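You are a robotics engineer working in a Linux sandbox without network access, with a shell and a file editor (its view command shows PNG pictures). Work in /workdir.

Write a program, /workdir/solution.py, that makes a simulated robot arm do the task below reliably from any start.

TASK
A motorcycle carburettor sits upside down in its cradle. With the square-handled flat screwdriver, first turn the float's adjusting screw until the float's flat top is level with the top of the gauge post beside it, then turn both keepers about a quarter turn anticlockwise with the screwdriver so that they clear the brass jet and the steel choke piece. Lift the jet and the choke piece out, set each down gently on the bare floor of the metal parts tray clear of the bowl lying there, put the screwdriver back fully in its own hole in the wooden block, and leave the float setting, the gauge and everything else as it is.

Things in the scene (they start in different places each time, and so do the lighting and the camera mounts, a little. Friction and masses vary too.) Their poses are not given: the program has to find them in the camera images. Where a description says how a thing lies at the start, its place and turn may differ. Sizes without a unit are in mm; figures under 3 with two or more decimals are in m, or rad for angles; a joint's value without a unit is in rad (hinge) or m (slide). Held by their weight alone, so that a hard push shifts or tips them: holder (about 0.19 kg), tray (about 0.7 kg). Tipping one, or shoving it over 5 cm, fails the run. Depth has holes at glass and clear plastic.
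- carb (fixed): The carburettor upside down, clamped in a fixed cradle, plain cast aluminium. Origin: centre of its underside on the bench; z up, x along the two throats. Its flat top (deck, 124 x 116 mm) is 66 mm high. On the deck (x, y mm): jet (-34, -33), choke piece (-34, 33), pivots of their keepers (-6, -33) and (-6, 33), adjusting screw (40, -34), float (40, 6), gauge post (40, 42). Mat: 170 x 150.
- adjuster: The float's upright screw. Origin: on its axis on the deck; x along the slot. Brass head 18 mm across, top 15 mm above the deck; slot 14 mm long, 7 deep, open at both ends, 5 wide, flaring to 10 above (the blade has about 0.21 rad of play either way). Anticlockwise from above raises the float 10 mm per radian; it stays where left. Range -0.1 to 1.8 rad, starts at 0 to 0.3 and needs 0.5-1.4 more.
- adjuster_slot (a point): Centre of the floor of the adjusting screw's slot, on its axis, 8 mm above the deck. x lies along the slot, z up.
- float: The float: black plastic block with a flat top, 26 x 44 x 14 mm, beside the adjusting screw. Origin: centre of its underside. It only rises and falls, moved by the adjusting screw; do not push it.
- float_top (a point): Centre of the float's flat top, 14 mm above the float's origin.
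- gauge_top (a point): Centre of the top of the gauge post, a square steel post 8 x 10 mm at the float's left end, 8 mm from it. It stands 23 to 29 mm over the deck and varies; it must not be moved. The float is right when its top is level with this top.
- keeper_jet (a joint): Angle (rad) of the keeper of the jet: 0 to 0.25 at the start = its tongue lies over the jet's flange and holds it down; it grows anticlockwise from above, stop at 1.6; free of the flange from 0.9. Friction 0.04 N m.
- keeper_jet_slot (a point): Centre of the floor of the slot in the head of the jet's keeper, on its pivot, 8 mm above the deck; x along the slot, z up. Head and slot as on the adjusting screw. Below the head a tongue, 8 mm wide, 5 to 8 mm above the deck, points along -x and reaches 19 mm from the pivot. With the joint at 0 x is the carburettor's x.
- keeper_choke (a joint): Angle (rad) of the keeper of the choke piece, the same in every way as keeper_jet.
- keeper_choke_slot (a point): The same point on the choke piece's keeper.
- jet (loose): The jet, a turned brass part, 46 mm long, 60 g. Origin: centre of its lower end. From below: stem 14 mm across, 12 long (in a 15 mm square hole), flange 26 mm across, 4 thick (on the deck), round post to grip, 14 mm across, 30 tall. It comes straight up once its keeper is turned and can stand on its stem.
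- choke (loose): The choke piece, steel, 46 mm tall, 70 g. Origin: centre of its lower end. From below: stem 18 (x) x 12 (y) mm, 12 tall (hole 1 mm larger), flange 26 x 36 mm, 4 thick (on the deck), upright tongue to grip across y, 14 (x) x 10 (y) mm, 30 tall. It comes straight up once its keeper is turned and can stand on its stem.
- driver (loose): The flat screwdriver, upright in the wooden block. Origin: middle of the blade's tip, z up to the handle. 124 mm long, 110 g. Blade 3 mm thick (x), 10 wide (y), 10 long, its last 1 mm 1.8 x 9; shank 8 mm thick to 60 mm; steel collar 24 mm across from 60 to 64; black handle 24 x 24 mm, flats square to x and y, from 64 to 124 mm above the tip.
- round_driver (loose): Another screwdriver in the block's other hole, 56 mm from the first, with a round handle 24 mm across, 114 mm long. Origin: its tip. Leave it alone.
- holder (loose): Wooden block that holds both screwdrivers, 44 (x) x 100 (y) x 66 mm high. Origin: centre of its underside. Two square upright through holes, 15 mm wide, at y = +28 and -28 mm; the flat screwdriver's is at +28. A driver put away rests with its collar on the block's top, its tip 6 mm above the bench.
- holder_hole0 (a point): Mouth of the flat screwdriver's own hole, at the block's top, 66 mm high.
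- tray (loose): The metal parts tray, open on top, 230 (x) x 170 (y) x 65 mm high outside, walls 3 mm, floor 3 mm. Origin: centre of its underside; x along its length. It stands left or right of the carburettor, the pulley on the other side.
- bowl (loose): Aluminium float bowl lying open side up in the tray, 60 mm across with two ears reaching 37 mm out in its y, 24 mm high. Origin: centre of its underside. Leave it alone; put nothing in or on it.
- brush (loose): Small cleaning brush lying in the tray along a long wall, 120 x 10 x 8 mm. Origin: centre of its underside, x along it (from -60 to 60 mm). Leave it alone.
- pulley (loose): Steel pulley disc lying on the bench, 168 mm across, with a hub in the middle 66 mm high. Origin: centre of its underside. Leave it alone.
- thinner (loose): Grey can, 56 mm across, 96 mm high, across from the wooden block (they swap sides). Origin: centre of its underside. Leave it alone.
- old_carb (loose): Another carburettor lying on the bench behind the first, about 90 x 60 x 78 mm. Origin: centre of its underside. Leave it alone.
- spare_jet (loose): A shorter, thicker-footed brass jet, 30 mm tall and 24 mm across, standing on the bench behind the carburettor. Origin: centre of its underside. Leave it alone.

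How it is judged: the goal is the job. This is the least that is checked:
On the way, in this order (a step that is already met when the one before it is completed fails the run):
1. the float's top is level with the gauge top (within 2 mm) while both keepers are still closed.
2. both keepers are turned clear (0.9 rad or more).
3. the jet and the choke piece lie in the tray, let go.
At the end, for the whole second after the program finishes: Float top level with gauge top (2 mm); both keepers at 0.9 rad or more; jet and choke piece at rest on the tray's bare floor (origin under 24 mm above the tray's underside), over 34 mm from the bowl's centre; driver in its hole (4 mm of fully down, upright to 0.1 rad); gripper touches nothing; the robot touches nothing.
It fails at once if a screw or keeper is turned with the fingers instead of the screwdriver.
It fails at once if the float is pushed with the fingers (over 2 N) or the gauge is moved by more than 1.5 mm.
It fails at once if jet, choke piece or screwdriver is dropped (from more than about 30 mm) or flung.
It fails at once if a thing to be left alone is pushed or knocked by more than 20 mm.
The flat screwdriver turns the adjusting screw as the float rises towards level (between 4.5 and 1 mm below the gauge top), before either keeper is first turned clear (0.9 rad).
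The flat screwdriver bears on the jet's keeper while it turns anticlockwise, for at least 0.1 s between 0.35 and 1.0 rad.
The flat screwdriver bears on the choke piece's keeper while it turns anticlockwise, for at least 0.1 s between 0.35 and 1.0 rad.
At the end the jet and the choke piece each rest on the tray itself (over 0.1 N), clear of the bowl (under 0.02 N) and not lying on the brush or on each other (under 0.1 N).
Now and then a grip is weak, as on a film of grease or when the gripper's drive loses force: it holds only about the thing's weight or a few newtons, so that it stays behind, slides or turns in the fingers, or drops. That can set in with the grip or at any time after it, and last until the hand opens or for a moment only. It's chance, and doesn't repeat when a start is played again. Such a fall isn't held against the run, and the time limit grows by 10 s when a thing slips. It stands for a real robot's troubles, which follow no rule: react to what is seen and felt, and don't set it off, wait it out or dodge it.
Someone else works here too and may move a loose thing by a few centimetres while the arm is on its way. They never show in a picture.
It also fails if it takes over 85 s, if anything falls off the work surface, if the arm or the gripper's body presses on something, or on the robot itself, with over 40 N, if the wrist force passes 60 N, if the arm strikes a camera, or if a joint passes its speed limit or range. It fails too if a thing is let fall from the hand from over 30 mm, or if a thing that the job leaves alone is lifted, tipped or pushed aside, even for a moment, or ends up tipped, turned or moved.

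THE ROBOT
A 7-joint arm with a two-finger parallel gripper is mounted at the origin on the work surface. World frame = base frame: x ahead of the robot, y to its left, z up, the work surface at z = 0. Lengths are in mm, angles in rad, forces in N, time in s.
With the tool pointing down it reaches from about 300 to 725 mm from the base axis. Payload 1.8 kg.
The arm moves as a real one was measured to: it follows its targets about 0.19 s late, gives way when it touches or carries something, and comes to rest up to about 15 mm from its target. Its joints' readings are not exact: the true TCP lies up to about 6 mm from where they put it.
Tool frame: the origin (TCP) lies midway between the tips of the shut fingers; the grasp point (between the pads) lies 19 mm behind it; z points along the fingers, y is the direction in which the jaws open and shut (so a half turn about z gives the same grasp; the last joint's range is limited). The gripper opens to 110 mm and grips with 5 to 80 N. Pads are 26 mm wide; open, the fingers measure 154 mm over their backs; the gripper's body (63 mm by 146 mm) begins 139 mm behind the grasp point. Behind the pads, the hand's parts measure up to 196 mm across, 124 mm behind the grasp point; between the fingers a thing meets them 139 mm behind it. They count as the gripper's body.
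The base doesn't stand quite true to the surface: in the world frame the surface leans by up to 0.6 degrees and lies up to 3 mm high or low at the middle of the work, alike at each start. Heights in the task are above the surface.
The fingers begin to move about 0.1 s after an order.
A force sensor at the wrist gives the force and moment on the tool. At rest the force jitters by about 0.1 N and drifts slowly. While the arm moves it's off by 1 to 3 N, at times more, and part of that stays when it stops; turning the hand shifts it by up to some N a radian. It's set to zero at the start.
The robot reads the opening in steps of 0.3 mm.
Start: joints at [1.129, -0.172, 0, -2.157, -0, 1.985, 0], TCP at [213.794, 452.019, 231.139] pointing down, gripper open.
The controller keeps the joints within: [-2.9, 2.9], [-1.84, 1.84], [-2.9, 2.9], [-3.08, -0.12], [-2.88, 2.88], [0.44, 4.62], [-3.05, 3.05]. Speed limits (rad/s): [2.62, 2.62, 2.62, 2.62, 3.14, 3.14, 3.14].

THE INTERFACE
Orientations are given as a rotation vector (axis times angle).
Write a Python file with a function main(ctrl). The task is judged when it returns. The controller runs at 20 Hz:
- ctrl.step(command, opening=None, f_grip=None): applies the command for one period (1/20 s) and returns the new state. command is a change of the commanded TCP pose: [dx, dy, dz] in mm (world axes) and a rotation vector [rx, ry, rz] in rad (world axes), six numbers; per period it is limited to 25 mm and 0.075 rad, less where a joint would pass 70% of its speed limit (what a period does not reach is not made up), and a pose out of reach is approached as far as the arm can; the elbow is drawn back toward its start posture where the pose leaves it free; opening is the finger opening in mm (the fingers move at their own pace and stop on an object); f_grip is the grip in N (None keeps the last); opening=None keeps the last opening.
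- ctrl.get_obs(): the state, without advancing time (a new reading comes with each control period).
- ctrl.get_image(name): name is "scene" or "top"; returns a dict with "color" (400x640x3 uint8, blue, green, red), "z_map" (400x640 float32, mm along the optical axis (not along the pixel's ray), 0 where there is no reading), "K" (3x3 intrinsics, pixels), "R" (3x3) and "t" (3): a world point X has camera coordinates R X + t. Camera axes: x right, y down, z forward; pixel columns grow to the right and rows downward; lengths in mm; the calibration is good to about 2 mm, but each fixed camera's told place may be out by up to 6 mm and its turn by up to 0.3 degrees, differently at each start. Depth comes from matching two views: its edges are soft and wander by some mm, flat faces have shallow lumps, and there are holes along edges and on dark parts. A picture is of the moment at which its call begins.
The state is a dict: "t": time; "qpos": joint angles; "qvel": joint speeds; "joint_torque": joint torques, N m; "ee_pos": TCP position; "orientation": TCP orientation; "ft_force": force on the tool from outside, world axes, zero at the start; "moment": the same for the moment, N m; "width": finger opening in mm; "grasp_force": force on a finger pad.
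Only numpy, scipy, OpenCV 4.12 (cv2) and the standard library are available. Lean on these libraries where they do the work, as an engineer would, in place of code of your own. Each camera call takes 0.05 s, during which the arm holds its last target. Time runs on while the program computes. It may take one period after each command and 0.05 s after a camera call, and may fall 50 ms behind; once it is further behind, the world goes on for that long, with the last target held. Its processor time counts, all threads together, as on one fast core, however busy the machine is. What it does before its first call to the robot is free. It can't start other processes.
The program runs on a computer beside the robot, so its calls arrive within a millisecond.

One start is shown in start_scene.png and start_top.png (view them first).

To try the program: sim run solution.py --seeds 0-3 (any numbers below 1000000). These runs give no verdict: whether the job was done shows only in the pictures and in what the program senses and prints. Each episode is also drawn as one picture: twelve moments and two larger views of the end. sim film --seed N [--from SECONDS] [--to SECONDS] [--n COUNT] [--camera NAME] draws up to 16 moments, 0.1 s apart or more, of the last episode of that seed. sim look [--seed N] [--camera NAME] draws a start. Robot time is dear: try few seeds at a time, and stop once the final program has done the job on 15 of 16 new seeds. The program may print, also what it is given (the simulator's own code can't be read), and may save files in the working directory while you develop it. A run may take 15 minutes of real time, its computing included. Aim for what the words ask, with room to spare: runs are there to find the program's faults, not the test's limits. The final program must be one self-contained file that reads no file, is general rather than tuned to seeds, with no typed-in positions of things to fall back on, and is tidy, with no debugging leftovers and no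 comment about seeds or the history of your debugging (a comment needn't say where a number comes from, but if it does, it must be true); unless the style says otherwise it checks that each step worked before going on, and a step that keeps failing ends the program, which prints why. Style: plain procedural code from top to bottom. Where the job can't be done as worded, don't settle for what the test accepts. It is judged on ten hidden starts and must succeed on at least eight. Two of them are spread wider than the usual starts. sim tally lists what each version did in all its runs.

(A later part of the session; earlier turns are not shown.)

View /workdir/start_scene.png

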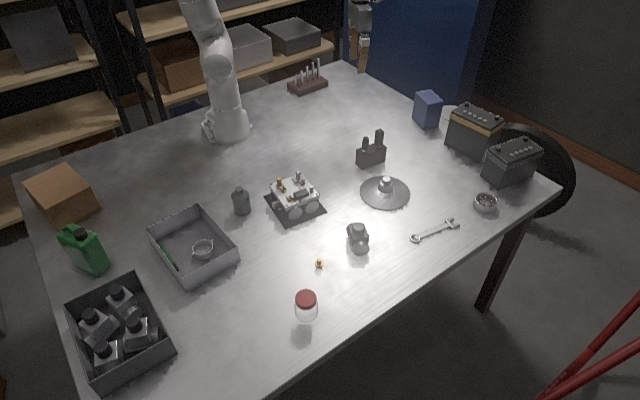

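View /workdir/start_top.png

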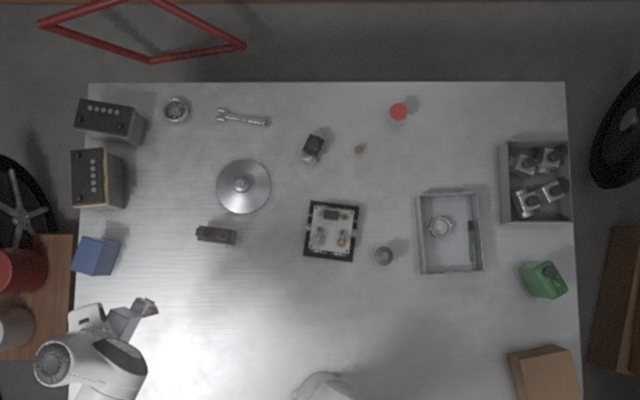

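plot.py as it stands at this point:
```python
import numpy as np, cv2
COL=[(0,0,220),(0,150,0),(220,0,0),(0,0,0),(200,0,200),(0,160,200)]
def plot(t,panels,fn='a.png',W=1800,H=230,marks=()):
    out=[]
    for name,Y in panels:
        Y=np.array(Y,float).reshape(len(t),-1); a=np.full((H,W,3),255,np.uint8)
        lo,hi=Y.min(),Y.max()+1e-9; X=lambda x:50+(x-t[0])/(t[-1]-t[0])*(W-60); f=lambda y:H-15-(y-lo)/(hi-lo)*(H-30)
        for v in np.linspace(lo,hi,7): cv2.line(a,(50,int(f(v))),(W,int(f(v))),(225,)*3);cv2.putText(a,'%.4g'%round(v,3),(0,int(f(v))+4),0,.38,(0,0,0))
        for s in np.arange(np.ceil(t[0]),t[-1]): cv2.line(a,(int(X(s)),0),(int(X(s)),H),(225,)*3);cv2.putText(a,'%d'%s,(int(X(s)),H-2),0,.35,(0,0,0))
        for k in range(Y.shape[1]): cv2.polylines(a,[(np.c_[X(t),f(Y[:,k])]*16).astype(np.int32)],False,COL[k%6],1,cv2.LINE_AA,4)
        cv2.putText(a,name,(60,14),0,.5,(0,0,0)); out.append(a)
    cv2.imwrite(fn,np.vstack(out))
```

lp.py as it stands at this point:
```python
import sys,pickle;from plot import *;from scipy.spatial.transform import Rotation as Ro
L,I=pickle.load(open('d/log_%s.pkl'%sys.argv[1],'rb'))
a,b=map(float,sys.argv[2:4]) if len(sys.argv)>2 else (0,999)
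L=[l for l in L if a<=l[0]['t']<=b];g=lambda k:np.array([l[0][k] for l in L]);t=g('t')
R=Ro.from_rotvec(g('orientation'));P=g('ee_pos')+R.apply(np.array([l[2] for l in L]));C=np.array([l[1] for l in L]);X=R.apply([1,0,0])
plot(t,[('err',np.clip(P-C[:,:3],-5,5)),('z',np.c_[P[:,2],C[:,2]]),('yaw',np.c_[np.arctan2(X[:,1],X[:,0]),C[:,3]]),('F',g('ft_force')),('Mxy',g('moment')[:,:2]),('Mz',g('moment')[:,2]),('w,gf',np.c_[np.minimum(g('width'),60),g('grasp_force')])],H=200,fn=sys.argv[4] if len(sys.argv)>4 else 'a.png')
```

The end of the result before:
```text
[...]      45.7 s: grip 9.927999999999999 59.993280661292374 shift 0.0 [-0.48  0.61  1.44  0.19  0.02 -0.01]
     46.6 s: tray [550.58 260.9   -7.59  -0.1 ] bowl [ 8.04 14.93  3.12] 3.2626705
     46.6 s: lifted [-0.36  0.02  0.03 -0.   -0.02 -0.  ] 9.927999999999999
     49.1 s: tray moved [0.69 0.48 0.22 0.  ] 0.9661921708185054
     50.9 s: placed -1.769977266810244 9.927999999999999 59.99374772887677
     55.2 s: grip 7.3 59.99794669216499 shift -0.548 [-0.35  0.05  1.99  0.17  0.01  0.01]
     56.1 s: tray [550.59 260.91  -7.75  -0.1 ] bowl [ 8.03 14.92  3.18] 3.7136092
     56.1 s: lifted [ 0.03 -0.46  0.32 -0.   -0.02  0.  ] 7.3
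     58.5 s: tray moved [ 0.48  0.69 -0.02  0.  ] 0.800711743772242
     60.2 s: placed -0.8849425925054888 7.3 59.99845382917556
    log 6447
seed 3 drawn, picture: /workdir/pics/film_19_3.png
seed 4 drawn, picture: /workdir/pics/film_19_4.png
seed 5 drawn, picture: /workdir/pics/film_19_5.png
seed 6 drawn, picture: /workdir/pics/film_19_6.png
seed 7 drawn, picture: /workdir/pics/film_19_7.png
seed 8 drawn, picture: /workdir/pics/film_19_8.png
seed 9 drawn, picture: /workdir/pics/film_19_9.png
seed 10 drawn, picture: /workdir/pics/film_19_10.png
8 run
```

```bash
cd /workdir; sed -i "s/('w,gf',np.c_\[np.minimum(g('width'),60),g('grasp_force')\])/('w',np.clip(g('width'),0,26)),('gf',g('grasp_force'))/; s/H=200/H=180/" lp.py; python3 lp.py 3311 3 40 a.png; python3 lp.py 4024 5 40 b.png
```

View /workdir/a.png

View /workdir/b.png

View /workdir/pics/film_19_9.png

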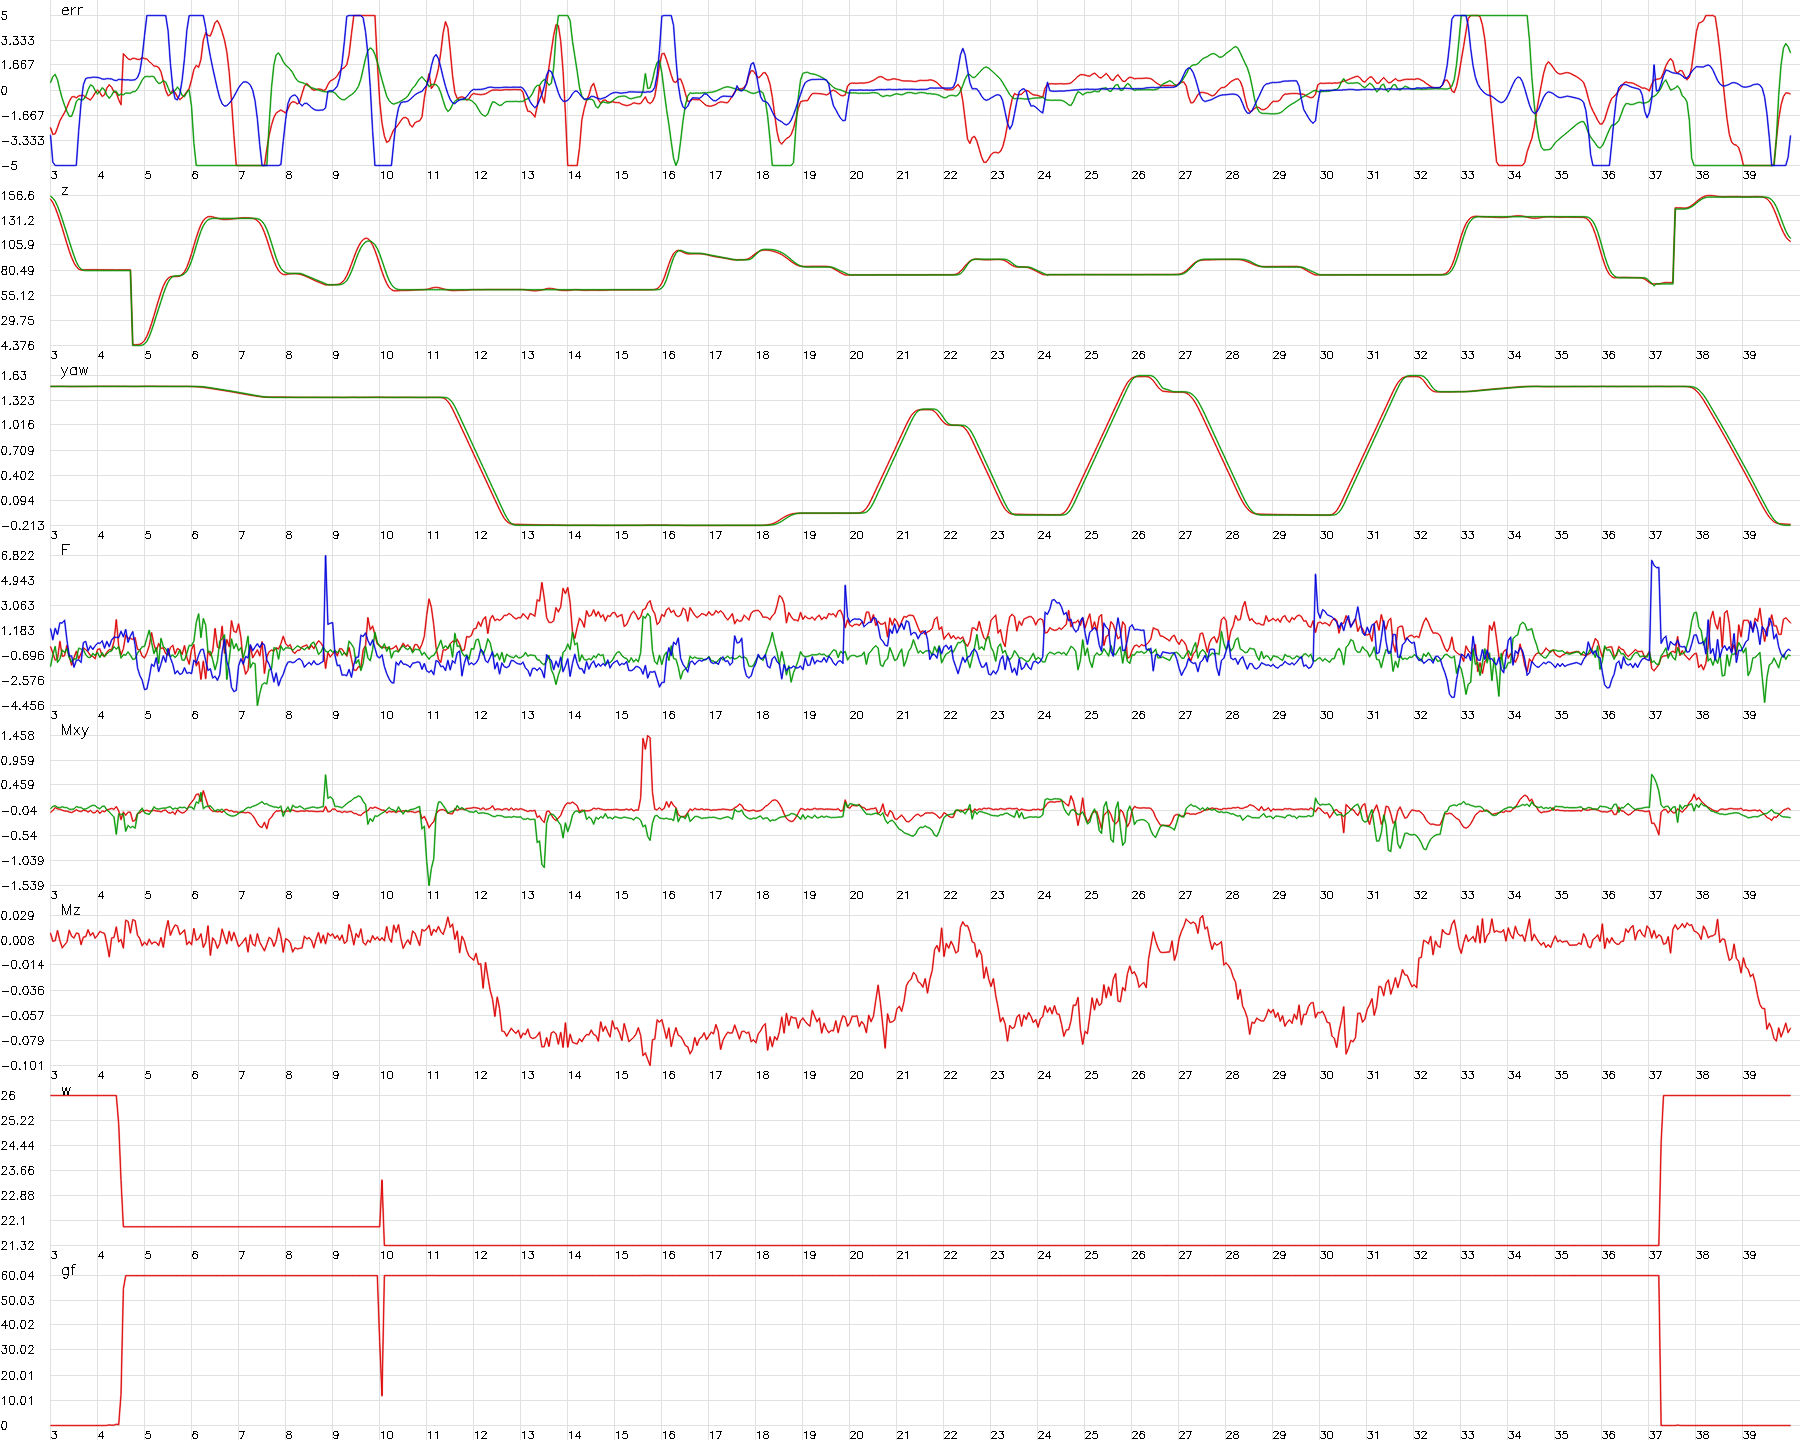

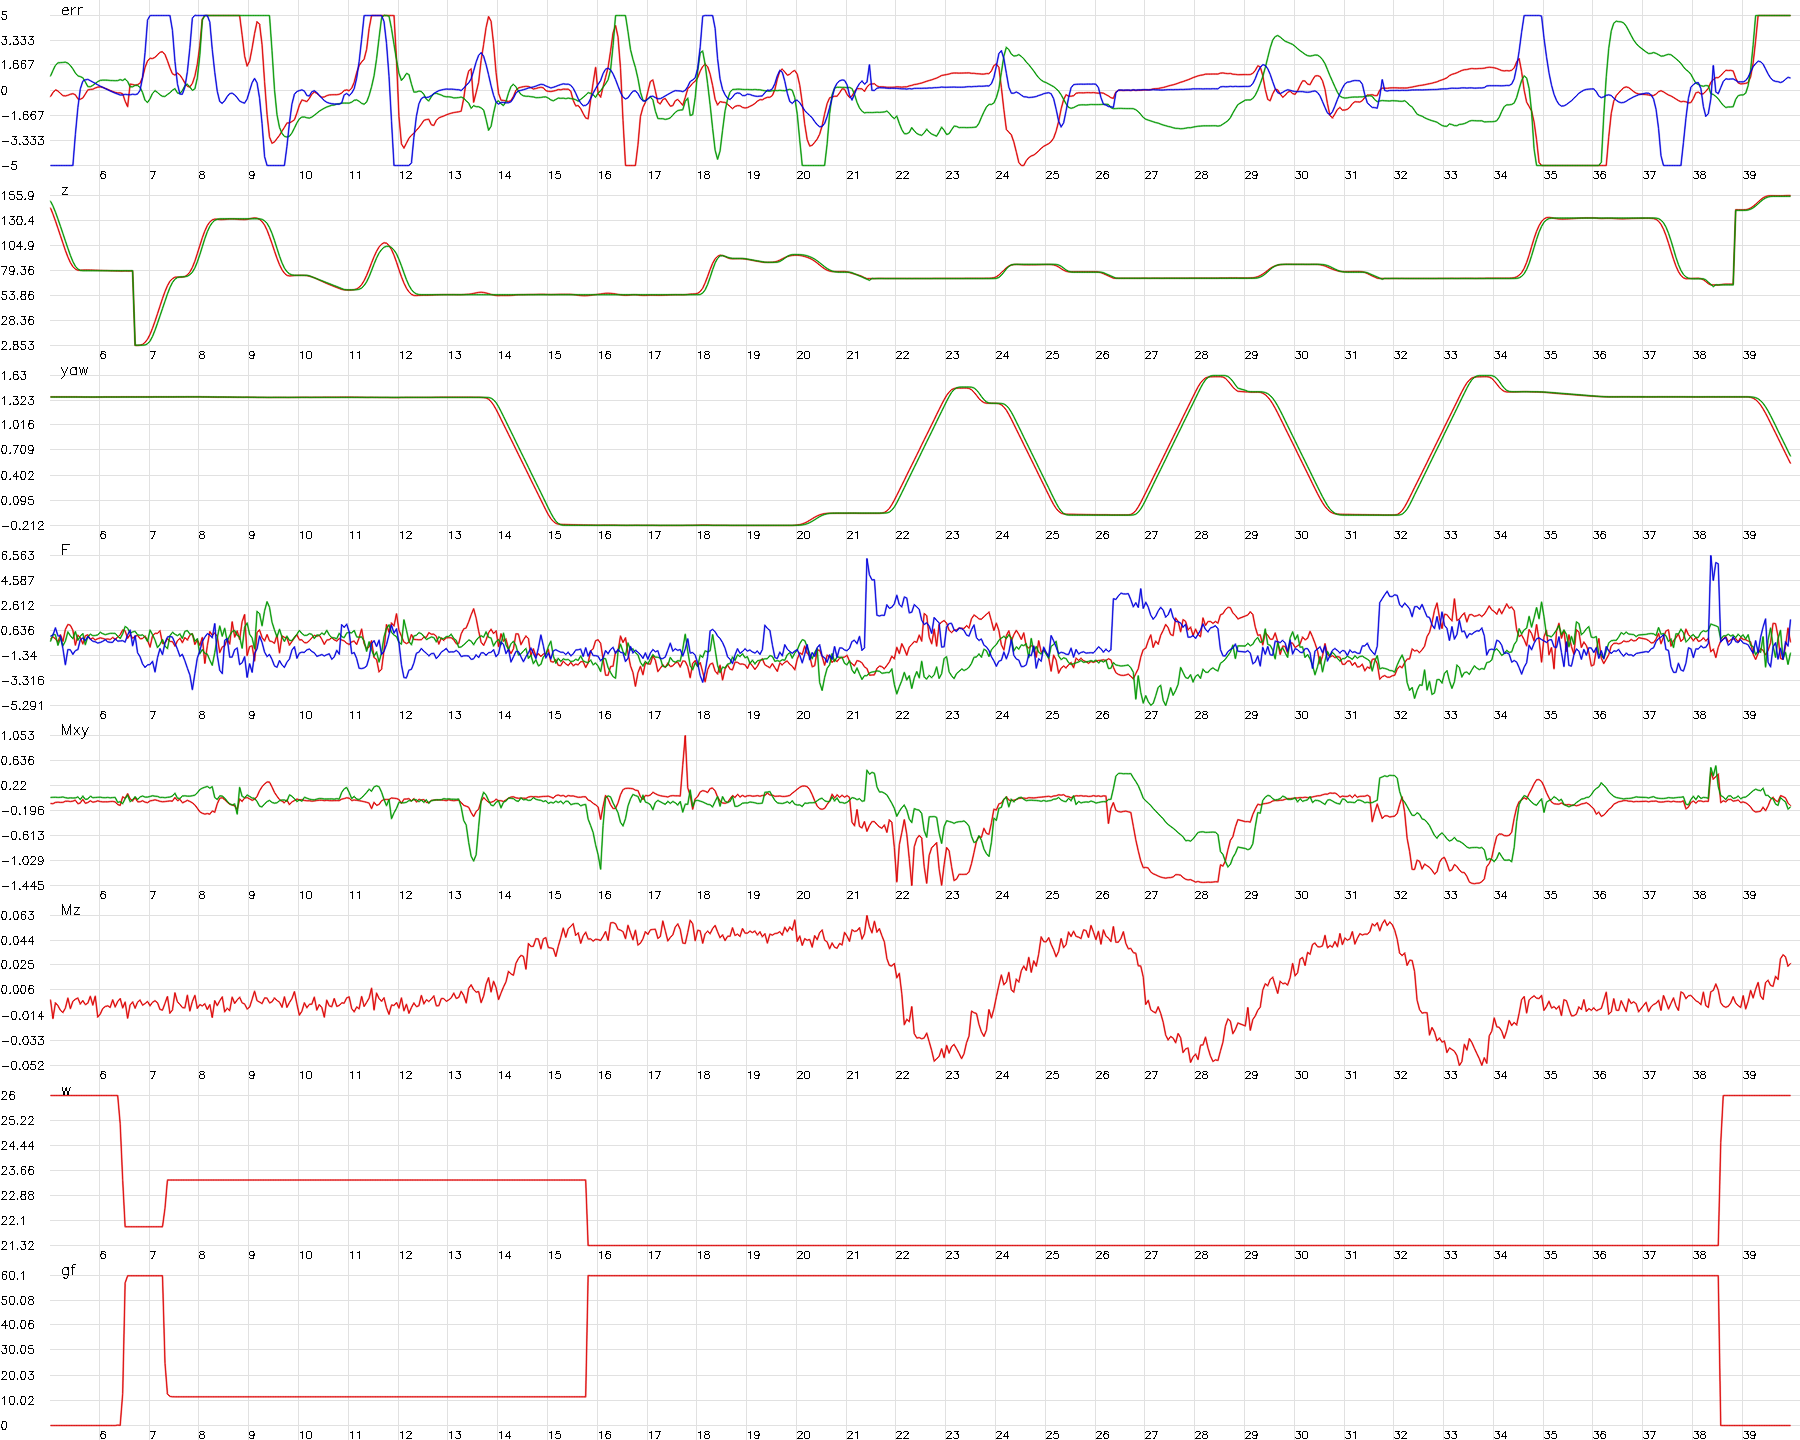

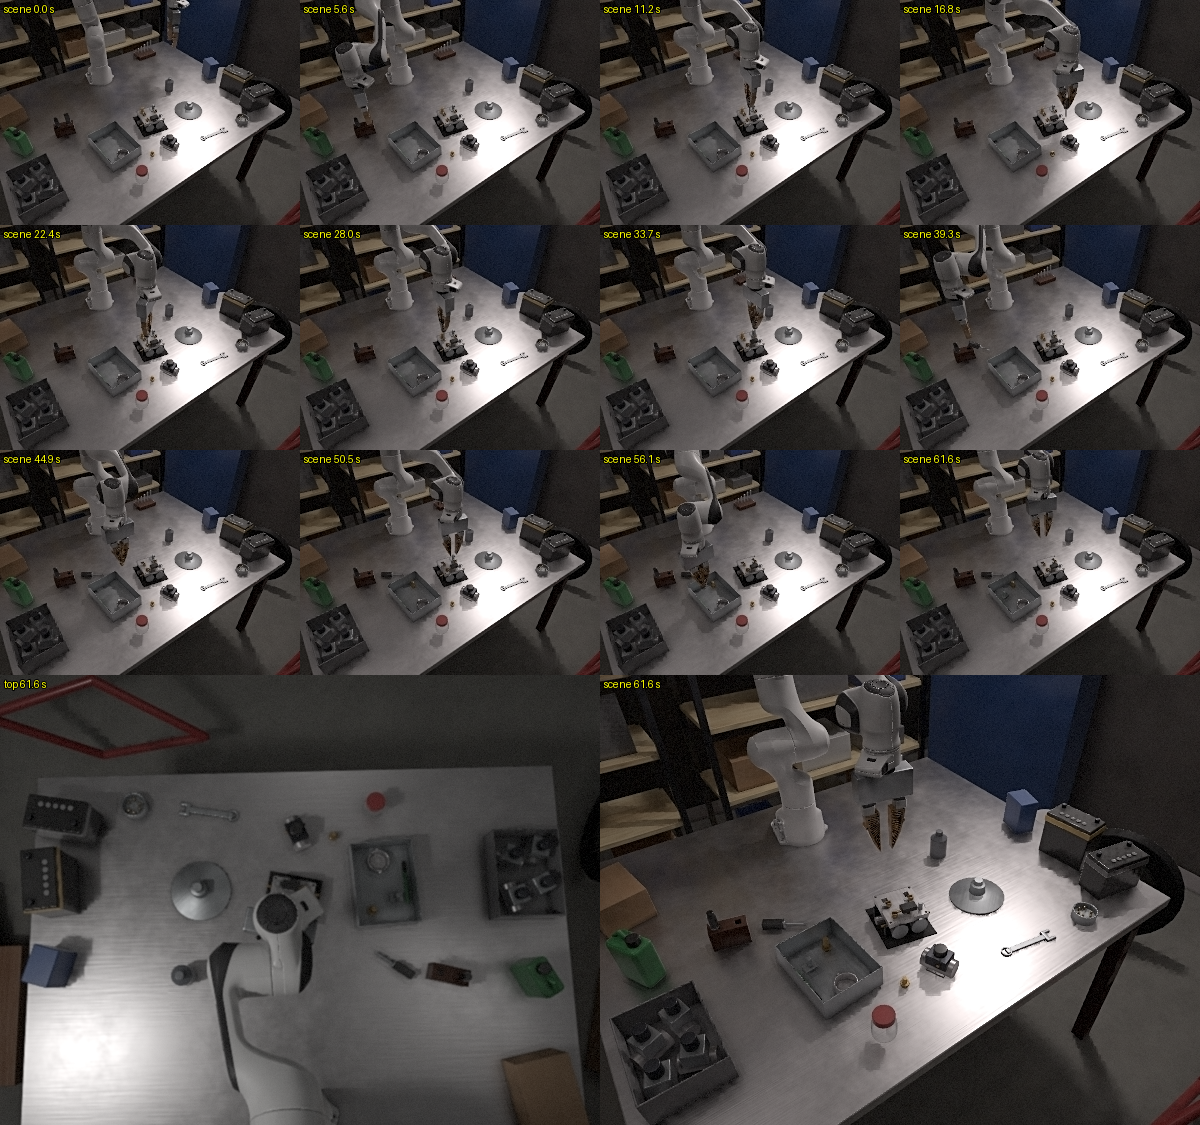

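```bash
cd /workdir; cat > v11.py <<'E'
import sys,pickle,warnings
exec(open('per.py').read()+open('ctl.py').read()+open('job.py').read())
np.set_printoptions(precision=2,suppress=True,linewidth=150)
def tmap(view,tray):
    p=(cloud(view)-tray[:3])@turn(tray[3]);p=p[inside(p[:,0],p[:,1],240,180)&(p[:,2]<90)]
    H=np.full((61,46),np.nan);p=p[np.argsort(p[:,2])];H[np.rint(p[:,0]/4+30).astype(int),np.rint(p[:,1]/4+22.5).astype(int)]=p[:,2]
    c=cv2.applyColorMap(np.clip(np.nan_to_num(H)*6+40,0,255).astype(np.uint8),cv2.COLORMAP_TURBO);c[np.isnan(H)]=0
    return cv2.resize(c[::-1,::-1],None,fx=5,fy=5,interpolation=0)
out=[]
for n in '5576 3959 3311 3701 1982 4037 4024 6447'.split():
    L,I=pickle.load(open('d/log_%s.pkl'%n,'rb'))
    top=merge([i[2] for i in I[:3]]);H,pl=height_map(top);tray=find(top,H,pl,tray_relief,164,TRAY_SHAPE);tray[2]=pl@[*tray[:2],1]
    sc=merge([i[2] for i in I[3:5]]);t0,_=locate(sc,TRAY_SHAPE,tray,16,[0])
    out.append(np.vstack([tmap(top,tray),tmap(sc,t0),tmap(merge([i[2] for i in I[17:19]]),t0),tmap(merge([i[2] for i in I[-4:-2]]),tray),tmap(merge([i[2] for i in I[-2:]]),t0)]))
    hold_=find(top,H,pl,holder_relief,80,BLOCK_SHAPE+HANDLE_SHAPE)
    print(n,[ (locate(merge([i[2] for i in I[k:k+2]]),BLOCK_SHAPE,hold_,16,[-.1,0,.1])[0]-hold_) for k in (3,5,7,9)])
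    carb=find(top,H,pl,carb_relief,124,CARB_SHAPE);cs=carb+np.r_[(t0-tray)[:3],0]
    g=np.array([[40+a,6+b,DECK+22] for a in range(-8,9,2) for b in range(-14,15,2)])
    r=[np.nanmedian(depth_gap(merge([i[2] for i in I[k:k+2]]),place(cs,g))) for k in (3,5,7,9)];print('   float',(r[0]-np.array(r))*.65)
cv2.imwrite('a.png',np.hstack(out))
from plot import *
im=np.full((1000,1800,3),255,np.uint8)
for k,n in enumerate('5576 3959 3311 3701 1982 4037 4024 6447'.split()):
    L,I=pickle.load(open('d/log_%s.pkl'%n,'rb'));P=[]
    for o,*_ in L:
        if 8<o['t']<36:
            R=Rotation.from_rotvec(o['orientation']);X=R.apply([1,0,0]);P.append(((np.arctan2(X[1],X[0])+.4)*190+450*(k%4),250+500*(k//4)+R.inv().apply(o['moment'])[2]*2000))
    cv2.polylines(im,[np.int32(P)],False,COL[0])
cv2.imwrite('b.png',im)
E
python3 v11.py
```

View /workdir/a.png

View /workdir/b.png

```text
5576 [array([-1.94,  6.44, -6.4 ,  0.02]), array([-2.54,  7.06, -7.04,  0.02]), array([-2.51,  6.89, -5.85,  0.01]), array([-2.41,  6.78, -5.74,  0.01])]
   float [ 0.    1.27 11.87 12.07]
3959 [array([ 4.82, -1.76, 12.25, -0.  ]), array([ 5.1 , -1.8 , 12.48, -0.  ]), array([ 5.23, -1.5 , 11.34, -0.  ]), array([ 5.12, -1.37, 11.21, -0.01])]
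   float [ 0.   -1.12 10.24  9.87]
3311 [array([-6.12, -0.16, -2.12,  0.13]), array([-5.15, -0.22, -2.06,  0.14]), array([-8.27, -0.86, -2.56,  0.14]), array([-8.48, -0.14, -3.54,  0.16])]
   float [0.   0.69 8.28 7.64]
3701 [array([ 2.1 ,  3.04, -0.94,  0.02]), array([ 2.46,  2.95, -0.6 ,  0.02]), array([ 1.2 ,  3.29, -1.78,  0.01]), array([ 1.56,  3.19, -1.44,  0.01])]
   float [ 0.    0.01  9.3  12.  ]
1982 [array([ 0.84,  6.6 ,  3.54, -0.02]), array([ 0.73,  6.69,  3.44, -0.02]), array([ 0.34,  6.47,  3.03, -0.01]), array([ 0.63,  6.78,  3.34, -0.02])]
   float [ 0.   -0.23  6.86  7.38]
4037 [array([ 7.69, -1.48, -7.2 , -0.03]), array([ 8.13, -0.77, -6.15, -0.06]), array([ 7.55, -0.78, -8.15, -0.06]), array([ 8.25, -0.68, -8.3 , -0.09])]
   float [ 0.    2.34 14.51 13.19]
4024 [array([-4.96,  0.85,  1.97,  0.01]), array([-5.15,  1.5 ,  1.29,  0.  ]), array([-4.99,  1.04,  2.73,  0.  ]), array([-5.4 ,  0.92,  1.58,  0.01])]
   float [ 0.    0.01 11.04 10.43]
6447 [array([ 5.48,  4.63,  1.98, -0.02]), array([5.96, 3.89, 2.72, 0.04]), array([ 6.21,  4.33,  1.76, -0.02]), array([ 5.77,  4.35,  1.31, -0.02])]
   float [ 0.    1.64 10.82 10.99]
```

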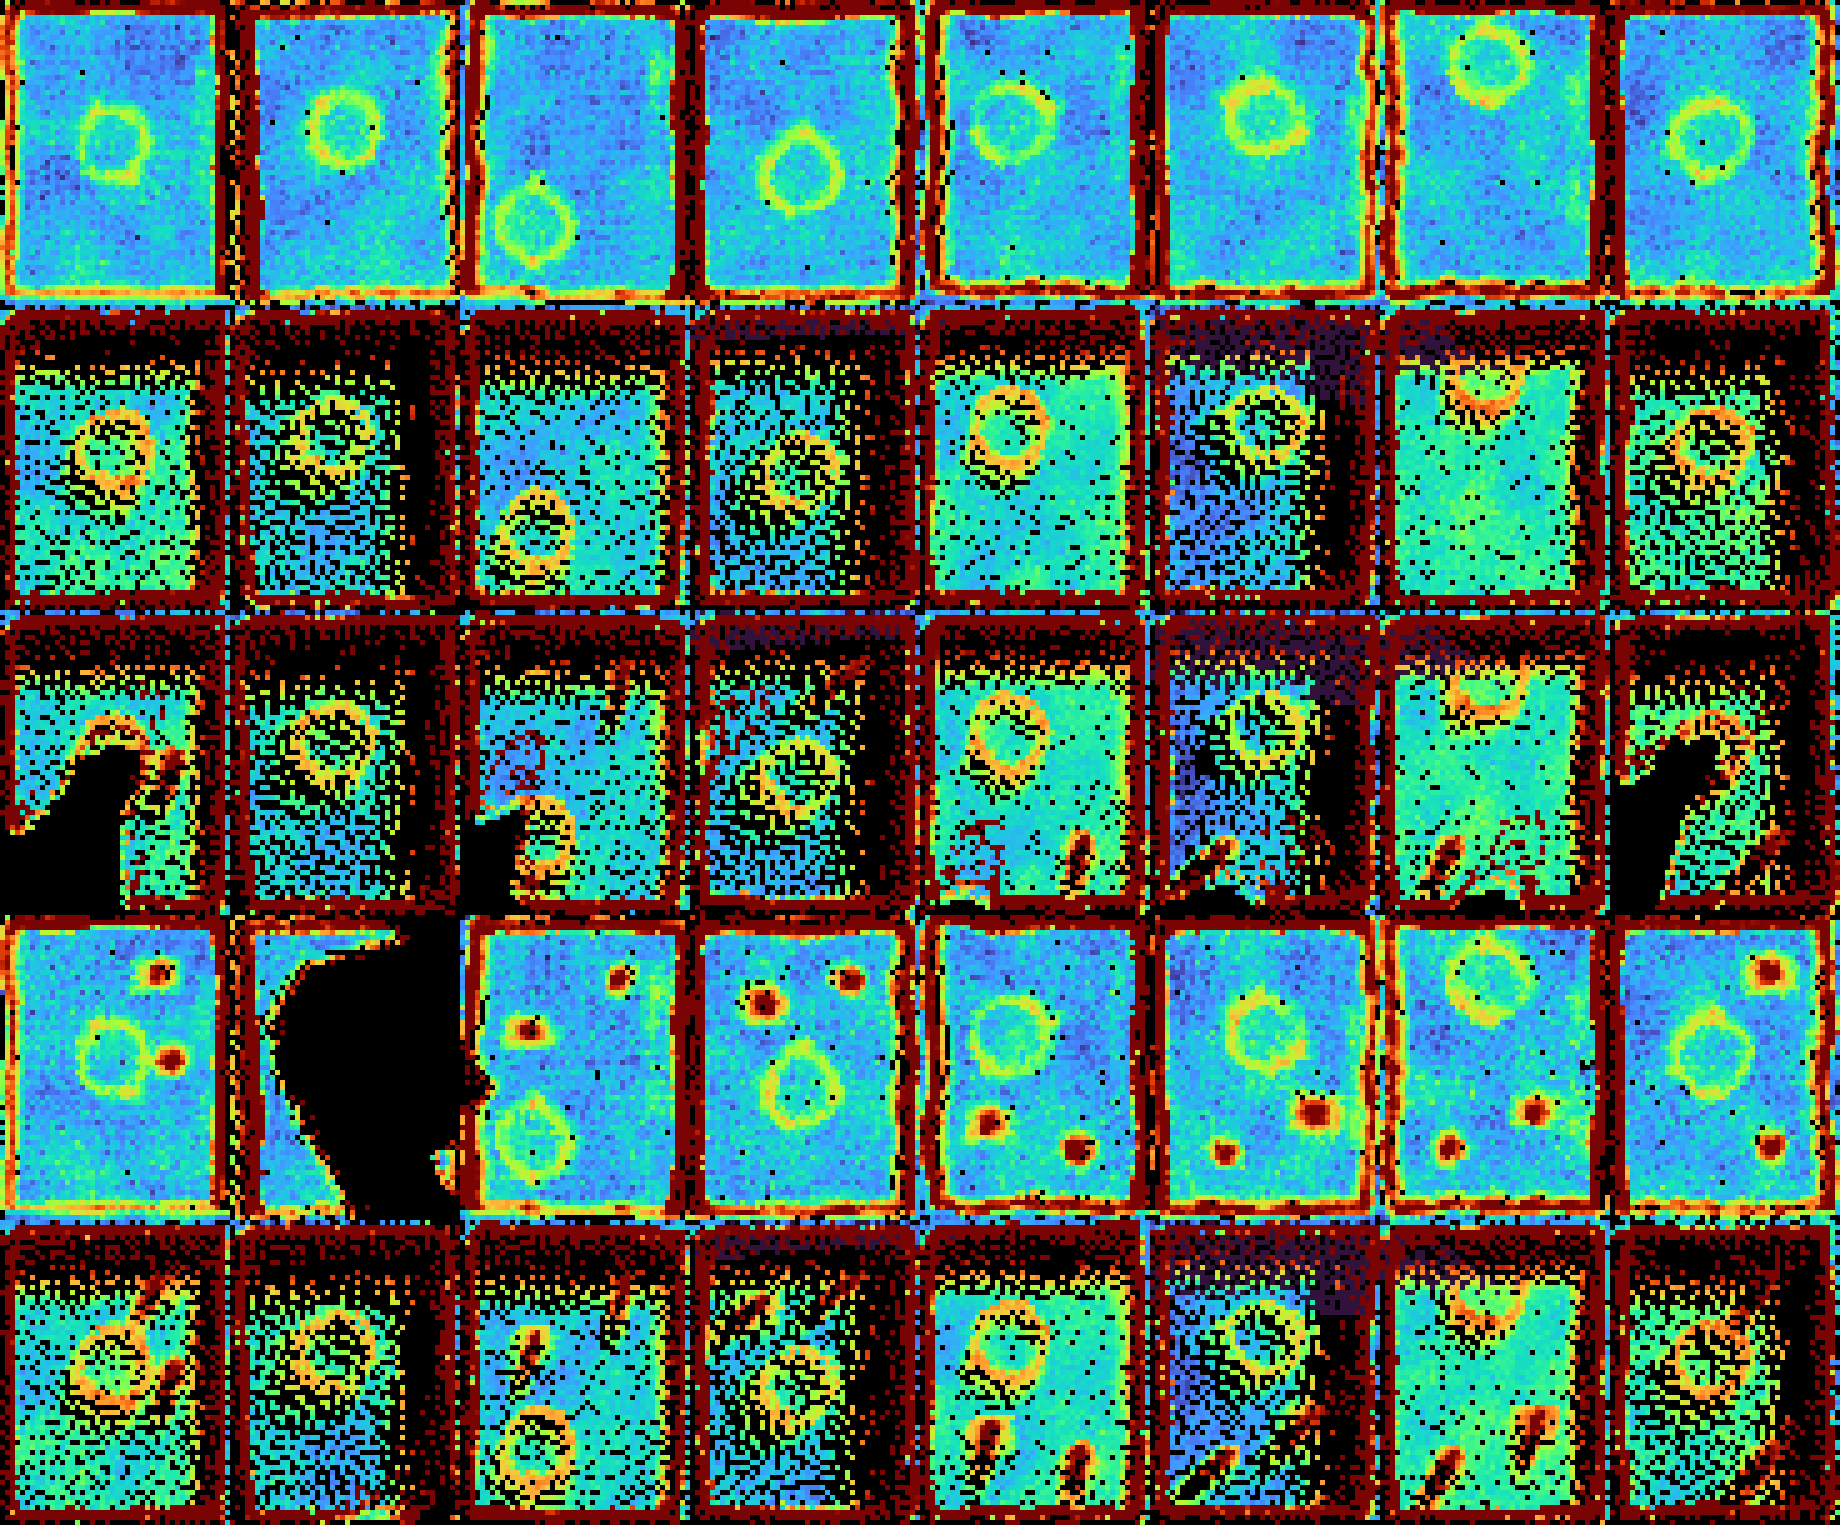

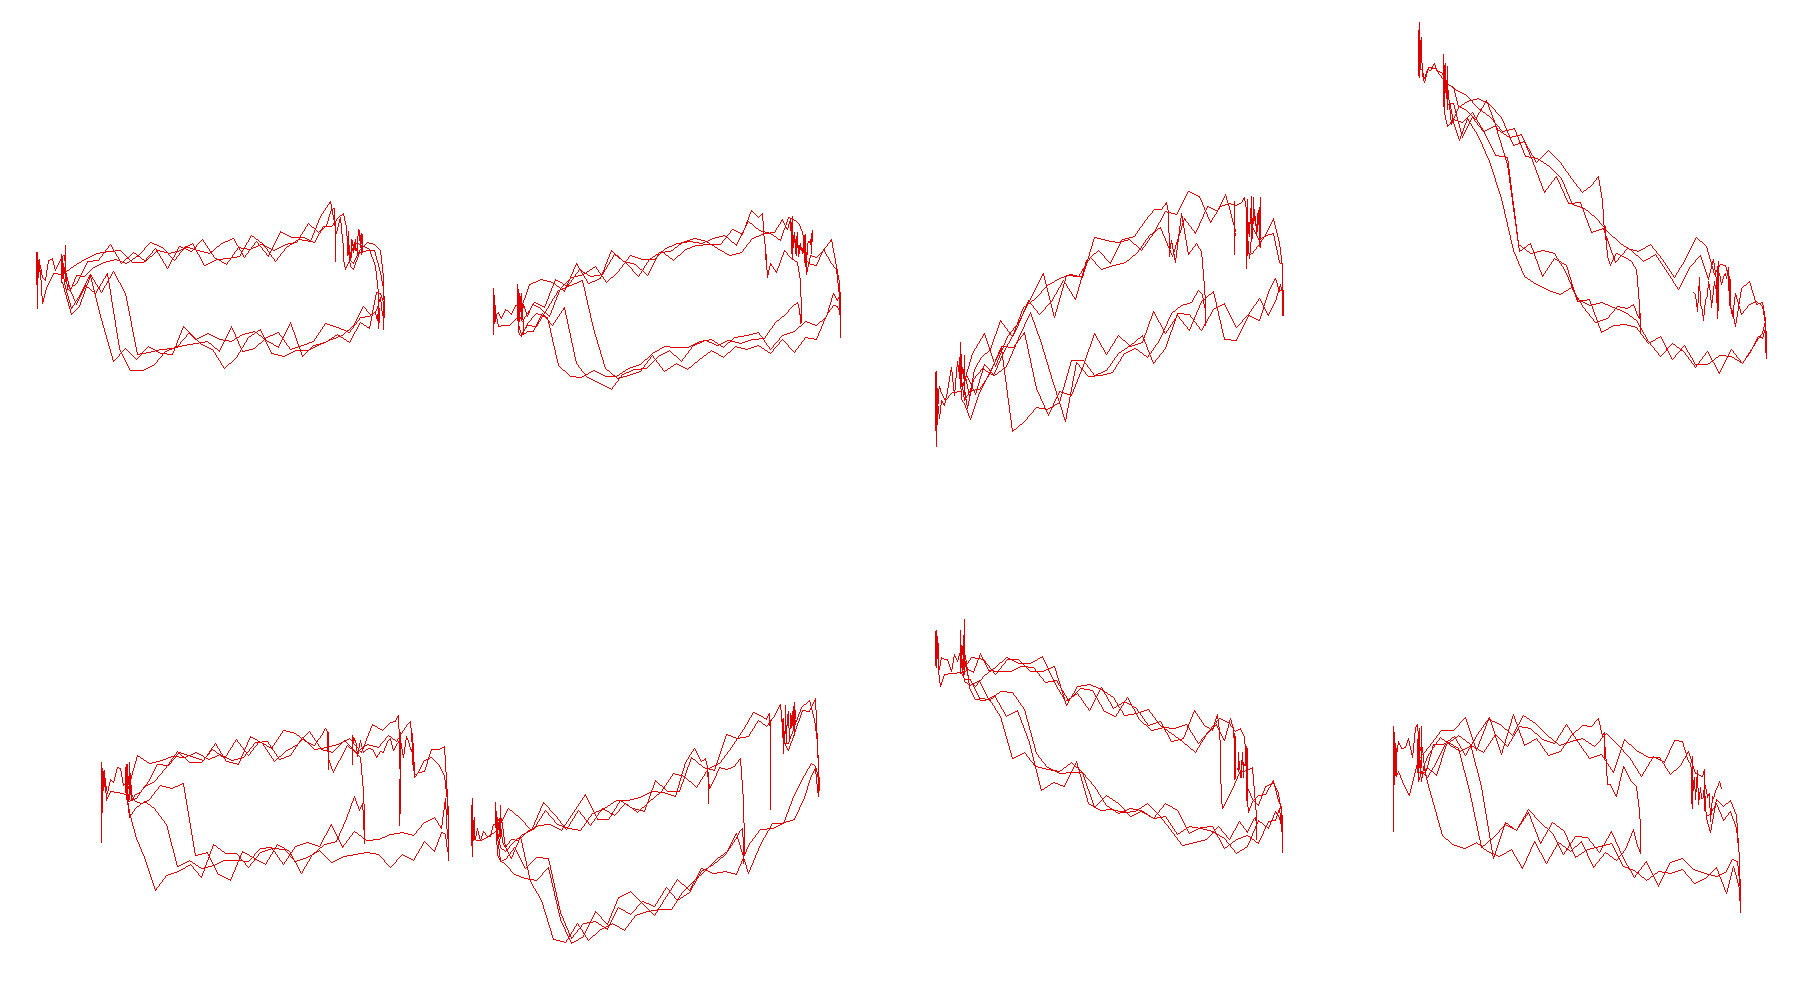

